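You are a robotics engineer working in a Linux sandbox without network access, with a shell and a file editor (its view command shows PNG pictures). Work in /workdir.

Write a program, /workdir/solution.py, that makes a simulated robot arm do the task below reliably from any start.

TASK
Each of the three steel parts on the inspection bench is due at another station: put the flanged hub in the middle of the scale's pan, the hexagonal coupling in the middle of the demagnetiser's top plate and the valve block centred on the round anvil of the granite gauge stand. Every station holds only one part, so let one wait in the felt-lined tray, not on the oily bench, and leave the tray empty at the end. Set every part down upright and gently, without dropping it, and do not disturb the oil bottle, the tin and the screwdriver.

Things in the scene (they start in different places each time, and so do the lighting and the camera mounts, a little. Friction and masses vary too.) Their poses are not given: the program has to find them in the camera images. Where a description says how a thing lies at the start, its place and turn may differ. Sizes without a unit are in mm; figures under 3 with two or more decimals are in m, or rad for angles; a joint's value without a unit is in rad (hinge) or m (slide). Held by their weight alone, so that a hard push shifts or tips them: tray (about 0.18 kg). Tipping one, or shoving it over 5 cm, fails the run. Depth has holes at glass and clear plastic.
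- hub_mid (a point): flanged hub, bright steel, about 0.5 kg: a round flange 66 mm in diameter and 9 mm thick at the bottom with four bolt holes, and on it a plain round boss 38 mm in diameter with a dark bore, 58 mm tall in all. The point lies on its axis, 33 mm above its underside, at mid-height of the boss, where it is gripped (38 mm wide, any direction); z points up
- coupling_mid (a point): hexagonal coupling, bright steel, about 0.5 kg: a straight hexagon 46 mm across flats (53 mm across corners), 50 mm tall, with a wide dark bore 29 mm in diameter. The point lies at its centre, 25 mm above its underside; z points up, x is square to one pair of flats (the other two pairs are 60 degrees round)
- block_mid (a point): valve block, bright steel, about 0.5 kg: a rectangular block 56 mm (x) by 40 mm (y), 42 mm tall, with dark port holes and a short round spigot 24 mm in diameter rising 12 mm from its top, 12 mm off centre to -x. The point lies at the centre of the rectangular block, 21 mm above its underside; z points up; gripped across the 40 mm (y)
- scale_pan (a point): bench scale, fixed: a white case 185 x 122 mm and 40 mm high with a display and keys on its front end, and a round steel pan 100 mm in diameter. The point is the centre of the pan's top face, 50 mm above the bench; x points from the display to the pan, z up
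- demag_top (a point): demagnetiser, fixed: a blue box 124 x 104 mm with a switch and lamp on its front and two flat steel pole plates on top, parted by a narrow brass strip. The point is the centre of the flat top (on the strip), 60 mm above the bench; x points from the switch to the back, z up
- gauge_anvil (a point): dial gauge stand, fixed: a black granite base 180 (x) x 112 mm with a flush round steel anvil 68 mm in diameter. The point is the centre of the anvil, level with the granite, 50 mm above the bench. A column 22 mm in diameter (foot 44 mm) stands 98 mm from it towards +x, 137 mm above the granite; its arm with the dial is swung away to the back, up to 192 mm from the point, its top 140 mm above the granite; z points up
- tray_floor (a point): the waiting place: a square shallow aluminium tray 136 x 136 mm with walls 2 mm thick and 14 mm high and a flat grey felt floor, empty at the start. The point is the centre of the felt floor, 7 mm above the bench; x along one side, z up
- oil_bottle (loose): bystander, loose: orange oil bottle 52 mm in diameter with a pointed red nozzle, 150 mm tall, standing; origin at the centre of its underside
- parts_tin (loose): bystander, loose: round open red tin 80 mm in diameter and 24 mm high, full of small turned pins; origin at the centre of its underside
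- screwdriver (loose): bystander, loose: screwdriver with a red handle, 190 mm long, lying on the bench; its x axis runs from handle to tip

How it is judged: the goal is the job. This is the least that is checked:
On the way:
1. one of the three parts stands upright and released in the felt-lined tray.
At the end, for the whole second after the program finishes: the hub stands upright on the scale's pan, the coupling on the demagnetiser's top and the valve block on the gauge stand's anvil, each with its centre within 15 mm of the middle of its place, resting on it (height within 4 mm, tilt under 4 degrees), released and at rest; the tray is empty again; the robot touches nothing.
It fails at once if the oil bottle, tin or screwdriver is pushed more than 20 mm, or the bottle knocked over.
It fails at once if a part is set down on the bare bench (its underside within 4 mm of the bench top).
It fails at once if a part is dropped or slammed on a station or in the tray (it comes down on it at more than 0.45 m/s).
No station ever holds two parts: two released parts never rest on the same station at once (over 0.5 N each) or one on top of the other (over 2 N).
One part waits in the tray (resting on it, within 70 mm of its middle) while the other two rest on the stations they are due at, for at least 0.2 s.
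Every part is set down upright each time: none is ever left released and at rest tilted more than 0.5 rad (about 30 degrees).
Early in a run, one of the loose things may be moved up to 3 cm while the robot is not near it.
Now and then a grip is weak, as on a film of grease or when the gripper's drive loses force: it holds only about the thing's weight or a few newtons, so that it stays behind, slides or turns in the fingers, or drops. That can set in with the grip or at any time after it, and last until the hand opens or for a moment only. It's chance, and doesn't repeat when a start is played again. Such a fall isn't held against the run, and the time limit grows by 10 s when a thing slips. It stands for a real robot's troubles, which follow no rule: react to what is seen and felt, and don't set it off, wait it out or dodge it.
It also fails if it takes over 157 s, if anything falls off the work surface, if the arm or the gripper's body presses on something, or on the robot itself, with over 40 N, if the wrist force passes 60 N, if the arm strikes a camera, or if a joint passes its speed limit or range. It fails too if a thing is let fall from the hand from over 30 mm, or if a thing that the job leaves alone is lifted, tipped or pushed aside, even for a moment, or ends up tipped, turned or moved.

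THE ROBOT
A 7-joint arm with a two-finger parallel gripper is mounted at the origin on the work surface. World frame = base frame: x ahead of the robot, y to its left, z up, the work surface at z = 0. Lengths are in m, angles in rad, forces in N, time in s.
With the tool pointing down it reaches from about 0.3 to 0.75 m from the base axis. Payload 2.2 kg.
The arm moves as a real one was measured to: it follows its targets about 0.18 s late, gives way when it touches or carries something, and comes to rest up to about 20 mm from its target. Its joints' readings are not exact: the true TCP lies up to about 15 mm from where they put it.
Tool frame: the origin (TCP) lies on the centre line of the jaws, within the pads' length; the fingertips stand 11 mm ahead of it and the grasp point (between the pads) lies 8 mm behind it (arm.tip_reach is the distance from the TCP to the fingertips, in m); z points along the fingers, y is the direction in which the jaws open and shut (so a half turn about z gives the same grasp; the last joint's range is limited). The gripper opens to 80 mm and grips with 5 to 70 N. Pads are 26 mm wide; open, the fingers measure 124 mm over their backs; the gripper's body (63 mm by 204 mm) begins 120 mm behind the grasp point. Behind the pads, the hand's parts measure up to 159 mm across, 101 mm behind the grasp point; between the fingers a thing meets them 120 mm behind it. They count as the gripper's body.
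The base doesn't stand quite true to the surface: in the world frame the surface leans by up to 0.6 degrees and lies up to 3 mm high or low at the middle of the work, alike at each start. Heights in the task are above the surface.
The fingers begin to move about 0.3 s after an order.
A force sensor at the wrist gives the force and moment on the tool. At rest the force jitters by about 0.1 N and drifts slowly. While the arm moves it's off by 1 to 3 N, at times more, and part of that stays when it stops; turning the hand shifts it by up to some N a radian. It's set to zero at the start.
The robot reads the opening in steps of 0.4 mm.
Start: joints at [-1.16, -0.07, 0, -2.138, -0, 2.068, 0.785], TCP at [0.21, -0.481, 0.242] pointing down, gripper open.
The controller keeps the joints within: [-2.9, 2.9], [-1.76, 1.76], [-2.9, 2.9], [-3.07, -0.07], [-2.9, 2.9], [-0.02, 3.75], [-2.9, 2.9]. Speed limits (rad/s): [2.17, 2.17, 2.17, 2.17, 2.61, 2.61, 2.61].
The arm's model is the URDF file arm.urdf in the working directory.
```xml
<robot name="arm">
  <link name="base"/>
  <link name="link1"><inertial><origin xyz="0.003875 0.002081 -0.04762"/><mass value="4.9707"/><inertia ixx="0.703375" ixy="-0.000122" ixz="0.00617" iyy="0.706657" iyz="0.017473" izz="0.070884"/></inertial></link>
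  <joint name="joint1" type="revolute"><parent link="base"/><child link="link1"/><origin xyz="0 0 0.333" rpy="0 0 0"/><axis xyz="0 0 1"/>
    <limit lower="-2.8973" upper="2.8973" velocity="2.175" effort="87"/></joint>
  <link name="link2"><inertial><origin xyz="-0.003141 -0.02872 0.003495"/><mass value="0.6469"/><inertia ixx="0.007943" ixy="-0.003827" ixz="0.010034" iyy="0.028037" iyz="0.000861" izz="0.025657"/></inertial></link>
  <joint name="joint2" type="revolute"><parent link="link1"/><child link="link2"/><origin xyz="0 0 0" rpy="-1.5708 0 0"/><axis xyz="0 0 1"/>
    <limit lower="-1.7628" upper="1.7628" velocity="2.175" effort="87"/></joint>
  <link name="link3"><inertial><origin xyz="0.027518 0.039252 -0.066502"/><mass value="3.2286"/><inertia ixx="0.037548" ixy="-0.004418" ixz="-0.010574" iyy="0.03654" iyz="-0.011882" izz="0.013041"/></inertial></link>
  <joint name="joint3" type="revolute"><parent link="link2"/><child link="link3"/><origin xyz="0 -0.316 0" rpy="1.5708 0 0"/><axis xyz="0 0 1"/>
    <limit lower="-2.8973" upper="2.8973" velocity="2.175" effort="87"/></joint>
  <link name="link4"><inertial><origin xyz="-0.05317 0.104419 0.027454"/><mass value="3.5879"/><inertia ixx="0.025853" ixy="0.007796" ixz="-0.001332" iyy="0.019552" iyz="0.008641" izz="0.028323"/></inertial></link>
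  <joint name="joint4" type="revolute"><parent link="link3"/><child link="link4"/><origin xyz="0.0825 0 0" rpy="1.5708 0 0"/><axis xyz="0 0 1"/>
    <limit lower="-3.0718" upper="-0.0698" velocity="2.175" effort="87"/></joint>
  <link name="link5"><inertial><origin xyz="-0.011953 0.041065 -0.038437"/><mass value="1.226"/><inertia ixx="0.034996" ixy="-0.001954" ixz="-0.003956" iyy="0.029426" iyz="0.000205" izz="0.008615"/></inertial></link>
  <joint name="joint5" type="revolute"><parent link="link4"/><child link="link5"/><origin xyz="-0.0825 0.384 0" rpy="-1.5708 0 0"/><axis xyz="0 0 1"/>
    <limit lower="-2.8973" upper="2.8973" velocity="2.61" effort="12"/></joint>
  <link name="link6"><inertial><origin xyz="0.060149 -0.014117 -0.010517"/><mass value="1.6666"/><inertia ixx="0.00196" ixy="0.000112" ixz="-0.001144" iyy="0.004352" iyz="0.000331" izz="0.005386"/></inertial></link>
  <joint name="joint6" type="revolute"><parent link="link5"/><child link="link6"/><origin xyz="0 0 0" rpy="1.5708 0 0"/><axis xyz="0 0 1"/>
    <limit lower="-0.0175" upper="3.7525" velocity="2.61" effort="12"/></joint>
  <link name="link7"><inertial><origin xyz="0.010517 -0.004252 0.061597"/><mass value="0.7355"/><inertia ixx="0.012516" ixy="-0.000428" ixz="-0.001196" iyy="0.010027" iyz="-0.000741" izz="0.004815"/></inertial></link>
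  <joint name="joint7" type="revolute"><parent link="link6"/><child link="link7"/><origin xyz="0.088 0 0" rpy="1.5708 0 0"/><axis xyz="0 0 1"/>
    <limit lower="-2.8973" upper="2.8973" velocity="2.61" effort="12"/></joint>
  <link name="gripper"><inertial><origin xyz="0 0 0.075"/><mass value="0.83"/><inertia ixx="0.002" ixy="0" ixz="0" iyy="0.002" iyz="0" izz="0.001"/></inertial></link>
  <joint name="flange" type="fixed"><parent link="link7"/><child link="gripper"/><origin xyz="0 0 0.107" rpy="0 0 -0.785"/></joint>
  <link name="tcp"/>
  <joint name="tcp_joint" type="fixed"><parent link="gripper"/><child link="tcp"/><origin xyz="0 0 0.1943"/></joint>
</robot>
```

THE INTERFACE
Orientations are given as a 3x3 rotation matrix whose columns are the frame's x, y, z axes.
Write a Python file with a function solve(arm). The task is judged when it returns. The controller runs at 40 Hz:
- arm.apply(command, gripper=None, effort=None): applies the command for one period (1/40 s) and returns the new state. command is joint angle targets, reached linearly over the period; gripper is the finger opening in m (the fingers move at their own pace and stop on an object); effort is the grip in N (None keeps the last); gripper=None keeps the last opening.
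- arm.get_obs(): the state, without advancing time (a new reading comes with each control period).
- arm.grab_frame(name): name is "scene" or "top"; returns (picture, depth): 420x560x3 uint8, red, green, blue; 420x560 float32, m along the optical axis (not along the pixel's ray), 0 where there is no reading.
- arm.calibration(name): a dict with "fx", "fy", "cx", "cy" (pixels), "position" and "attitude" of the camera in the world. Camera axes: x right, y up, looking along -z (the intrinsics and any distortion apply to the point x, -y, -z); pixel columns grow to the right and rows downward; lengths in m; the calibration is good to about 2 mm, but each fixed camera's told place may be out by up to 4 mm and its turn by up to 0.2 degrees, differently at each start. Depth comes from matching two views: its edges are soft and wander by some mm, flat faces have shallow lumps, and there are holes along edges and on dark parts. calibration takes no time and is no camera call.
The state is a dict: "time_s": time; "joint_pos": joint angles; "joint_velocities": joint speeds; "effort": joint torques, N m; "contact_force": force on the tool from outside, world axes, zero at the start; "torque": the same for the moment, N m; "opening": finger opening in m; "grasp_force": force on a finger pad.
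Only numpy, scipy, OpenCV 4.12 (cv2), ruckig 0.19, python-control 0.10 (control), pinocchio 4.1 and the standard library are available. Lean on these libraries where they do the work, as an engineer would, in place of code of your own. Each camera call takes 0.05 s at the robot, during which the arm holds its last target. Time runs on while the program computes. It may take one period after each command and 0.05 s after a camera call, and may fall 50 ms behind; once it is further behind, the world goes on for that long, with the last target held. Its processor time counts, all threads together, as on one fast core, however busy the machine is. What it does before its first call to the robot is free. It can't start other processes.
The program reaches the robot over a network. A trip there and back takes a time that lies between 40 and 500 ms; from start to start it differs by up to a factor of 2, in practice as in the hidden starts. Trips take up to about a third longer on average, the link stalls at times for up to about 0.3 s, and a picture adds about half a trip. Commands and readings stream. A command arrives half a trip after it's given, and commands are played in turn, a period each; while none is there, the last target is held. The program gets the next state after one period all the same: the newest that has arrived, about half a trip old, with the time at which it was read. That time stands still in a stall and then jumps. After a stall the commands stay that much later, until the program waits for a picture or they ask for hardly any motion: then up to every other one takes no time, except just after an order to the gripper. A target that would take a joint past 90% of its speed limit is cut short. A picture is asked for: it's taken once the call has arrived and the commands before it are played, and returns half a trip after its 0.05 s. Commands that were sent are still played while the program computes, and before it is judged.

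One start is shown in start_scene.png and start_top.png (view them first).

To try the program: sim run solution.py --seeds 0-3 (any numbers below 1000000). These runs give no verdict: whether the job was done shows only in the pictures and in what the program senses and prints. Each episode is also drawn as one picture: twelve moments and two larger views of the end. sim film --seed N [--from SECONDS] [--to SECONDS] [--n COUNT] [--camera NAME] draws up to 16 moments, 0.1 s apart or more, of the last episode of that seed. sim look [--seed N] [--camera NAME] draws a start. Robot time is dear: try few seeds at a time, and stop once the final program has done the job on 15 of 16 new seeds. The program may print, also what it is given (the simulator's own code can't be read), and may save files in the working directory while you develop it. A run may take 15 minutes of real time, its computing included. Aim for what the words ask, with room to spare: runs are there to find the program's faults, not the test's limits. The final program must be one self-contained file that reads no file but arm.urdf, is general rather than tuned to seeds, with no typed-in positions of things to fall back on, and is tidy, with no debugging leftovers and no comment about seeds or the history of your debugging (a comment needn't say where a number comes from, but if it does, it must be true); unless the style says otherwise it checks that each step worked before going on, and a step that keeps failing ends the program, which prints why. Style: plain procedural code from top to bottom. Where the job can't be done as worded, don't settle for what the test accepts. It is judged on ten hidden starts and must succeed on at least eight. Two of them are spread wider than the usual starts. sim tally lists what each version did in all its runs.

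View /workdir/start_scene.png

View /workdir/start_top.png

```bash
cd /workdir; ls -la; sim --help; sim run --help; sim look --help; sim film --help; nproc; python -V; python -c "import matplotlib"
```

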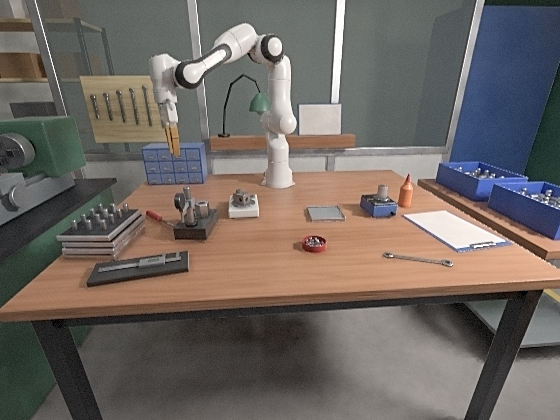

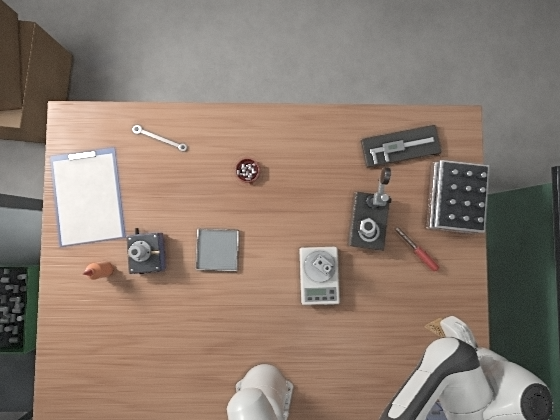

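```text
total 676
drwxr-xr-x  3 agent agent   4096 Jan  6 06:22 .
drwxr-xr-x 23 root  root    4096 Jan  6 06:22 ..
-rw-r--r--  1 agent agent   3568 Jan  1  1970 arm.urdf
drwxr-xr-x  2 agent agent   4096 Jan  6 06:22 pics
-rw-r--r--  1 agent agent 358171 Jan  1  1970 start_scene.png
-rw-r--r--  1 agent agent 312126 Jan  1  1970 start_top.png
usage: sim [-h] {run,look,film,tally} ...

positional arguments:
  {run,look,film,tally}

options:
  -h, --help            show this help message and exit
usage: sim run [-h] [--seeds SEEDS] [--film] program

positional arguments:
  program

options:
  -h, --help     show this help message and exit
  --seeds SEEDS
  --film
usage: sim look [-h] [--seed SEED] [--camera CAMERA]

options:
  -h, --help       show this help message and exit
  --seed SEED
  --camera CAMERA
usage: sim film [-h] [--seed SEED] [--from START] [--to STOP] [--n N]
                [--camera CAMERA]

options:
  -h, --help       show this help message and exit
  --seed SEED
  --from START
  --to STOP
  --n N
  --camera CAMERA
4
Python 3.13.15
```

```bash
cd /workdir; mkdir -p data; cat > cap.py <<'E'
import numpy as np, pickle, time, os
def solve(arm):
    d={'obs':arm.get_obs(),'cal':{n:arm.calibration(n) for n in('top','scene')},'top':[],'scene':[]}
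    ts=[]
    for i in range(3):
        for n in('top','scene'):
            d[n].append(arm.grab_frame(n)); ts.append(arm.get_obs()['time_s'])
    print(ts); print(d['cal']); print(d['obs']); print([a for a in dir(arm) if a[0]!='_'], arm.tip_reach)
    pickle.dump(d,open('data/cap_%d.pkl'%time.time_ns(),'wb'))
E
time sim run cap.py --seeds 0-7; ls data pics; sim tally
```

```text
seed 0: ran (2.7 s)
  peaks (forces smoothed over 0.04 s; joint_speed as a share of its limit): {'wrist_N': 0.06, 'joint_speed': 0.0}
  printed:
    [0.175, 0.3917, 0.6333, 0.8583, 1.0917, 1.3417]
    {'top': {'fx': 376.2705227926947, 'fy': 376.2705227926947, 'cx': 277.73257653276954, 'cy': 207.5603833105872, 'position': array([ 0.490039  , -0.03804725,  1.26524671]), 'attitude': array([[-0.00595036,  0.99626282, -0.08616836],
           [-0.99997757, -0.00566315,  0.00357713],
           [ 0.00307578,  0.08618771,  0.99627417]])}, 'scene': {'fx': 298.34408786290476, 'fy': 298.34408786290476, 'cx': 280.45198002630434, 'cy': 215.18512055689337, 'position': array([ 1.54517048, -0.11676955,  0.52611258]), 'attitude': array([[ 0.09014831, -0.4230342 ,  0.90161818],
           [ 0.99591602,  0.03378561, -0.08372466],
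           [ 0.00495668,  0.90548362,  0.42435226]])}}
    {'time_s': 0.0, 'joint_pos': array([-1.16001381e+00, -7.06087534e-02,  2.67350080e-05, -2.14127595e+00,
           -1.75150343e-07,  2.06797678e+00,  7.85026337e-01]), 'joint_velocities': array([-3.74311259e-03, -1.24539710e-03, -3.30517573e-03, -1.69985267e-05,
            1.67301867e-03,  4.98341483e-03,  5.12742684e-04]), 'effort': array([-2.01261270e-01, -2.82238772e+01, -2.53763298e-01,  2.29779935e+01,
            5.58580961e-01,  2.47485091e+00, -6.24120480e-04]), 'contact_force': array([0., 0., 0.]), 'torque': array([-0.00447567, -0.00289503, -0.00673212]), 'grasp_force': 0.0, 'opening': 0.080665}
    ['PlanningError', 'apply', 'calibration', 'get_obs', 'grab_frame', 'tip_reach'] 0.011
seed 1: ran (3.21 s)
  peaks (forces smoothed over 0.04 s; joint_speed as a share of its limit): {'wrist_N': 0.06, 'joint_speed': 0.0}
  printed:
    [0.2167, 0.5583, 0.8667, 1.1917, 1.4667, 1.825]
    {'top': {'fx': 376.2705227926947, 'fy': 376.2705227926947, 'cx': 277.73257653276954, 'cy': 207.5603833105872, 'position': array([ 0.47483124, -0.02820649,  1.28776664]), 'attitude': array([[-2.01910113e-02,  9.95243450e-01, -9.53037150e-02],
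           [-9.99796017e-01, -2.01464088e-02,  1.43028251e-03],
           [-4.96548304e-04,  9.53131536e-02,  9.95447214e-01]])}, 'scene': {'fx': 298.34408786290476, 'fy': 298.34408786290476, 'cx': 280.45198002630434, 'cy': 215.18512055689337, 'position': array([ 1.54738152, -0.1388049 ,  0.48969209]), 'attitude': array([[ 0.12009045, -0.3956144 ,  0.91053145],
           [ 0.99272979,  0.04035729, -0.1133969 ],
           [ 0.00811487,  0.91752958,  0.39758473]])}}
    {'time_s': 0.0, 'joint_pos': array([-1.15999698e+00, -7.05933311e-02,  3.26653376e-06, -2.14129270e+00,
            4.57862030e-06,  2.06802130e+00,  7.84993075e-01]), 'joint_velocities': array([-3.21876713e-03,  8.62526337e-05,  3.53592921e-03,  3.08500351e-03,
            2.12312035e-03,  2.26165252e-03,  1.54003102e-03]), 'effort': array([-1.98754681e-01, -2.82052258e+01, -2.44796889e-01,  2.30001959e+01,
            5.75195394e-01,  2.48201435e+00, -9.16151288e-04]), 'contact_force': array([0., 0., 0.]), 'torque': array([ 0.00664333, -0.01519963,  0.00449696]), 'grasp_force': 0.0, 'opening': 0.080665}
    ['PlanningError', 'apply', 'calibration', 'get_obs', 'grab_frame', 'tip_reach'] 0.011
seed 2: ran (2.65 s)
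  peaks (forces smoothed over 0.04 s; joint_speed as a share of its limit): {'wrist_N': 0.06, 'joint_speed': 0.0}
  printed:
    [0.1583, 0.3917, 0.625, 0.85, 1.0667, 1.3]
    {'top': {'fx': 376.2705227926947, 'fy': 376.2705227926947, 'cx': 277.73257653276954, 'cy': 207.5603833105872, 'position': array([ 0.48448326, -0.01029154,  1.29089818]), 'attitude': array([[ 0.01471072,  0.99579947, -0.0903715 ],
           [-0.99954052,  0.01704089,  0.02506712],
           [ 0.02650184,  0.08996123,  0.9955926 ]])}, 'scene': {'fx': 298.34408786290476, 'fy': 298.34408786290476, 'cx': 280.45198002630434, 'cy': 215.18512055689337, 'position': array([ 1.56521418, -0.11223658,  0.51401532]), 'attitude': array([[ 0.08146395, -0.41397689,  0.90663485],
           [ 0.99640318,  0.0551213 , -0.06436107],
           [-0.02333089,  0.90861696,  0.41697829]])}}
    {'time_s': 0.0, 'joint_pos': array([-1.15997433e+00, -7.05927551e-02,  1.40897760e-05, -2.14127752e+00,
           -1.37300997e-05,  2.06803480e+00,  7.85004290e-01]), 'joint_velocities': array([ 0.00207784,  0.00151691,  0.00181331, -0.0026311 ,  0.00168048,
            0.00043205,  0.00043163]), 'effort': array([-2.01597748e-01, -2.82223457e+01, -2.72672885e-01,  2.29777900e+01,
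            5.63690712e-01,  2.47611675e+00, -2.07985615e-02]), 'contact_force': array([0., 0., 0.]), 'torque': array([ 0.0016731 ,  0.00872867, -0.00475396]), 'grasp_force': 0.0, 'opening': 0.080665}
    ['PlanningError', 'apply', 'calibration', 'get_obs', 'grab_frame', 'tip_reach'] 0.011
seed 3: ran (2.64 s)
  peaks (forces smoothed over 0.04 s; joint_speed as a share of its limit): {'wrist_N': 0.06, 'joint_speed': 0.0}
  printed:
    [0.1667, 0.375, 0.6, 0.825, 1.0583, 1.2833]
    {'top': {'fx': 376.2705227926947, 'fy': 376.2705227926947, 'cx': 277.73257653276954, 'cy': 207.5603833105872, 'position': array([ 0.49773489, -0.02721287,  1.2923507 ]), 'attitude': array([[ 0.02339887,  0.99779687, -0.06207976],
           [-0.99969255,  0.02284337, -0.00964294],
           [-0.00820358,  0.06228631,  0.99802461]])}, 'scene': {'fx': 298.34408786290476, 'fy': 298.34408786290476, 'cx': 280.45198002630434, 'cy': 215.18512055689337, 'position': array([ 1.56377845, -0.12812783,  0.51515063]), 'attitude': array([[ 0.0924374 , -0.4168625 ,  0.90425715],
           [ 0.99569582,  0.04482823, -0.08111887],
           [-0.00672083,  0.90786347,  0.41921205]])}}
    {'time_s': 0.0, 'joint_pos': array([-1.15999065e+00, -7.05957830e-02, -2.71816865e-06, -2.14127943e+00,
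            2.72276442e-05,  2.06801243e+00,  7.85009596e-01]), 'joint_velocities': array([ 2.06144273e-04,  2.22459462e-03, -1.04316519e-03, -1.79623139e-03,
           -5.67342379e-05, -2.64185406e-03, -3.59760372e-05]), 'effort': array([-1.82661713e-01, -2.82143809e+01, -2.62935193e-01,  2.29607566e+01,
            5.63205810e-01,  2.48694249e+00,  2.97647624e-03]), 'contact_force': array([0., 0., 0.]), 'torque': array([-0.00442142, -0.00614658, -0.00939919]), 'grasp_force': 0.0, 'opening': 0.080665}
    ['PlanningError', 'apply', 'calibration', 'get_obs', 'grab_frame', 'tip_reach'] 0.011
seed 4: ran (2.76 s)
  peaks (forces smoothed over 0.04 s; joint_speed as a share of its limit): {'wrist_N': 0.06, 'joint_speed': 0.0}
  printed:
    [0.1667, 0.4083, 0.6417, 0.9, 1.1583, 1.4]
    {'top': {'fx': 376.2705227926947, 'fy': 376.2705227926947, 'cx': 277.73257653276954, 'cy': 207.5603833105872, 'position': array([ 0.47544401, -0.04101463,  1.29204767]), 'attitude': array([[ 0.01346519,  0.99502699, -0.09869135],
           [-0.99982714,  0.0121328 , -0.01408835],
           [-0.01282089,  0.09886399,  0.99501836]])}, 'scene': {'fx': 298.34408786290476, 'fy': 298.34408786290476, 'cx': 280.45198002630434, 'cy': 215.18512055689337, 'position': array([ 1.56157975, -0.10244089,  0.51303528]), 'attitude': array([[ 0.09459703, -0.39626134,  0.91325153],
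           [ 0.99547236,  0.04620659, -0.08306457],
           [-0.00928296,  0.91697432,  0.39883822]])}}
    {'time_s': 0.0, 'joint_pos': array([-1.15999301e+00, -7.05926226e-02,  9.33776845e-06, -2.14126594e+00,
            8.08898350e-06,  2.06801128e+00,  7.84973078e-01]), 'joint_velocities': array([-1.19412572e-03, -1.35268085e-03, -1.98171530e-03,  8.28667874e-04,
            1.31849775e-03, -1.17838907e-03, -4.52730336e-05]), 'effort': array([-1.94904368e-01, -2.82374404e+01, -2.69751021e-01,  2.29812105e+01,
            5.54721055e-01,  2.50067094e+00, -2.53168615e-02]), 'contact_force': array([0., 0., 0.]), 'torque': array([ 0.01745821, -0.01253921,  0.01874812]), 'grasp_force': 0.0, 'opening': 0.080665}
    ['PlanningError', 'apply', 'calibration', 'get_obs', 'grab_frame', 'tip_reach'] 0.011
seed 5: ran (2.98 s)
  peaks (forces smoothed over 0.04 s; joint_speed as a share of its limit): {'wrist_N': 0.06, 'joint_speed': 0.0}
  printed:
    [0.1917, 0.4833, 0.75, 1.0417, 1.325, 1.5917]
    {'top': {'fx': 376.2705227926947, 'fy': 376.2705227926947, 'cx': 277.73257653276954, 'cy': 207.5603833105872, 'position': array([ 0.48381299, -0.01571949,  1.2791715 ]), 'attitude': array([[-0.0149877 ,  0.99660183, -0.08099488],
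           [-0.99973244, -0.01350876,  0.01877683],
           [ 0.01761889,  0.08125463,  0.99653764]])}, 'scene': {'fx': 298.34408786290476, 'fy': 298.34408786290476, 'cx': 280.45198002630434, 'cy': 215.18512055689337, 'position': array([ 1.55065072, -0.13025227,  0.51287431]), 'attitude': array([[ 0.09087309, -0.40817713,  0.9083686 ],
           [ 0.99565925,  0.01881184, -0.0911525 ],
           [ 0.02011828,  0.9127089 ,  0.40811483]])}}
    {'time_s': 0.0, 'joint_pos': array([-1.15998938e+00, -7.06104663e-02,  4.96206280e-06, -2.14130510e+00,
            1.12857753e-05,  2.06799014e+00,  7.84967981e-01]), 'joint_velocities': array([-1.91613822e-03, -2.93885725e-03,  7.54840884e-04, -7.28956122e-05,
            1.52380464e-03, -4.98253295e-03, -2.12422496e-03]), 'effort': array([-1.87124915e-01, -2.82419705e+01, -2.52656715e-01,  2.29521715e+01,
            5.51355365e-01,  2.47148470e+00,  6.98723501e-03]), 'contact_force': array([0., 0., 0.]), 'torque': array([-0.00147542,  0.00394923,  0.00633066]), 'grasp_force': 0.0, 'opening': 0.080665}
    ['PlanningError', 'apply', 'calibration', 'get_obs', 'grab_frame', 'tip_reach'] 0.011
seed 6: ran (3.21 s)
  peaks (forces smoothed over 0.04 s; joint_speed as a share of its limit): {'wrist_N': 0.06, 'joint_speed': 0.0}
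  printed:
    [0.2, 0.475, 0.7583, 1.2583, 1.525, 1.8333]
    {'top': {'fx': 376.2705227926947, 'fy': 376.2705227926947, 'cx': 277.73257653276954, 'cy': 207.5603833105872, 'position': array([ 0.51185544, -0.04221542,  1.28039465]), 'attitude': array([[ 0.01192892,  0.99748609, -0.06985128],
           [-0.99992522,  0.01208798,  0.00185481],
           [ 0.00269451,  0.06982393,  0.99755569]])}, 'scene': {'fx': 298.34408786290476, 'fy': 298.34408786290476, 'cx': 280.45198002630434, 'cy': 215.18512055689337, 'position': array([ 1.54641785, -0.12425982,  0.51895508]), 'attitude': array([[ 0.10717965, -0.4146726 ,  0.90363663],
           [ 0.99423702,  0.04260185, -0.098376  ],
           [ 0.00229724,  0.90897289,  0.4168489 ]])}}
    {'time_s': 0.0, 'joint_pos': array([-1.16001532e+00, -7.06132303e-02,  4.35423667e-06, -2.14128665e+00,
           -1.93226425e-05,  2.06803189e+00,  7.84997098e-01]), 'joint_velocities': array([ 7.89885298e-05, -1.63338615e-03, -1.47979406e-03,  1.09389440e-03,
            6.73075961e-04, -1.39746064e-03,  2.94299796e-04]), 'effort': array([-1.79087073e-01, -2.82061923e+01, -2.52967319e-01,  2.29813394e+01,
            5.43113786e-01,  2.48567721e+00, -1.39381970e-02]), 'contact_force': array([0., 0., 0.]), 'torque': array([0.00768063, 0.00279506, 0.00356233]), 'grasp_force': 0.0, 'opening': 0.080665}
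    ['PlanningError', 'apply', 'calibration', 'get_obs', 'grab_frame', 'tip_reach'] 0.011
seed 7: ran (2.85 s)
  peaks (forces smoothed over 0.04 s; joint_speed as a share of its limit): {'wrist_N': 0.06, 'joint_speed': 0.0}
  printed:
    [0.1833, 0.425, 0.6583, 0.9, 1.15, 1.4917]
    {'top': {'fx': 376.2705227926947, 'fy': 376.2705227926947, 'cx': 277.73257653276954, 'cy': 207.5603833105872, 'position': array([ 0.47225847, -0.03659352,  1.27125319]), 'attitude': array([[ 0.02900706,  0.99492943, -0.09630172],
           [-0.99950529,  0.02769836, -0.01489894],
           [-0.01215599,  0.09668625,  0.99524067]])}, 'scene': {'fx': 298.34408786290476, 'fy': 298.34408786290476, 'cx': 280.45198002630434, 'cy': 215.18512055689337, 'position': array([ 1.54024798, -0.13564081,  0.48831495]), 'attitude': array([[ 0.10886165, -0.39508213,  0.91217282],
           [ 0.99372336,  0.06702155, -0.08956564],
           [-0.02574946,  0.9161977 ,  0.39989842]])}}
    {'time_s': 0.0, 'joint_pos': array([-1.16000915e+00, -7.05920487e-02,  7.68649147e-07, -2.14131156e+00,
            8.22464153e-06,  2.06799559e+00,  7.84996213e-01]), 'joint_velocities': array([ 4.92289668e-06,  5.54381596e-04,  2.60702484e-03, -2.07199758e-03,
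            1.26460248e-03,  9.42695477e-04, -1.38804108e-03]), 'effort': array([-1.62990441e-01, -2.82352787e+01, -2.83987480e-01,  2.29985993e+01,
            5.53349699e-01,  2.45479875e+00,  7.46718154e-04]), 'contact_force': array([0., 0., 0.]), 'torque': array([-0.00937554,  0.00627866,  0.01700929]), 'grasp_force': 0.0, 'opening': 0.080665}
    ['PlanningError', 'apply', 'calibration', 'get_obs', 'grab_frame', 'tip_reach'] 0.011
8 run
data:
cap_1799216579507050718.pkl
cap_1799216579507129078.pkl
cap_1799216579554551940.pkl
cap_1799216580594864604.pkl
cap_1799216594395336637.pkl
cap_1799216594661405751.pkl
cap_1799216595264074951.pkl
cap_1799216595656435436.pkl

pics:
version 1, cap.py: 8 runs, on seeds 0-7; peak wrist force 0 N, highest fall 0 mm, largest shift of a thing to be left alone 0 mm
The program as it stands hasn't run.

real	0m30.985s
user	0m0.055s
sys	0m0.032s
```

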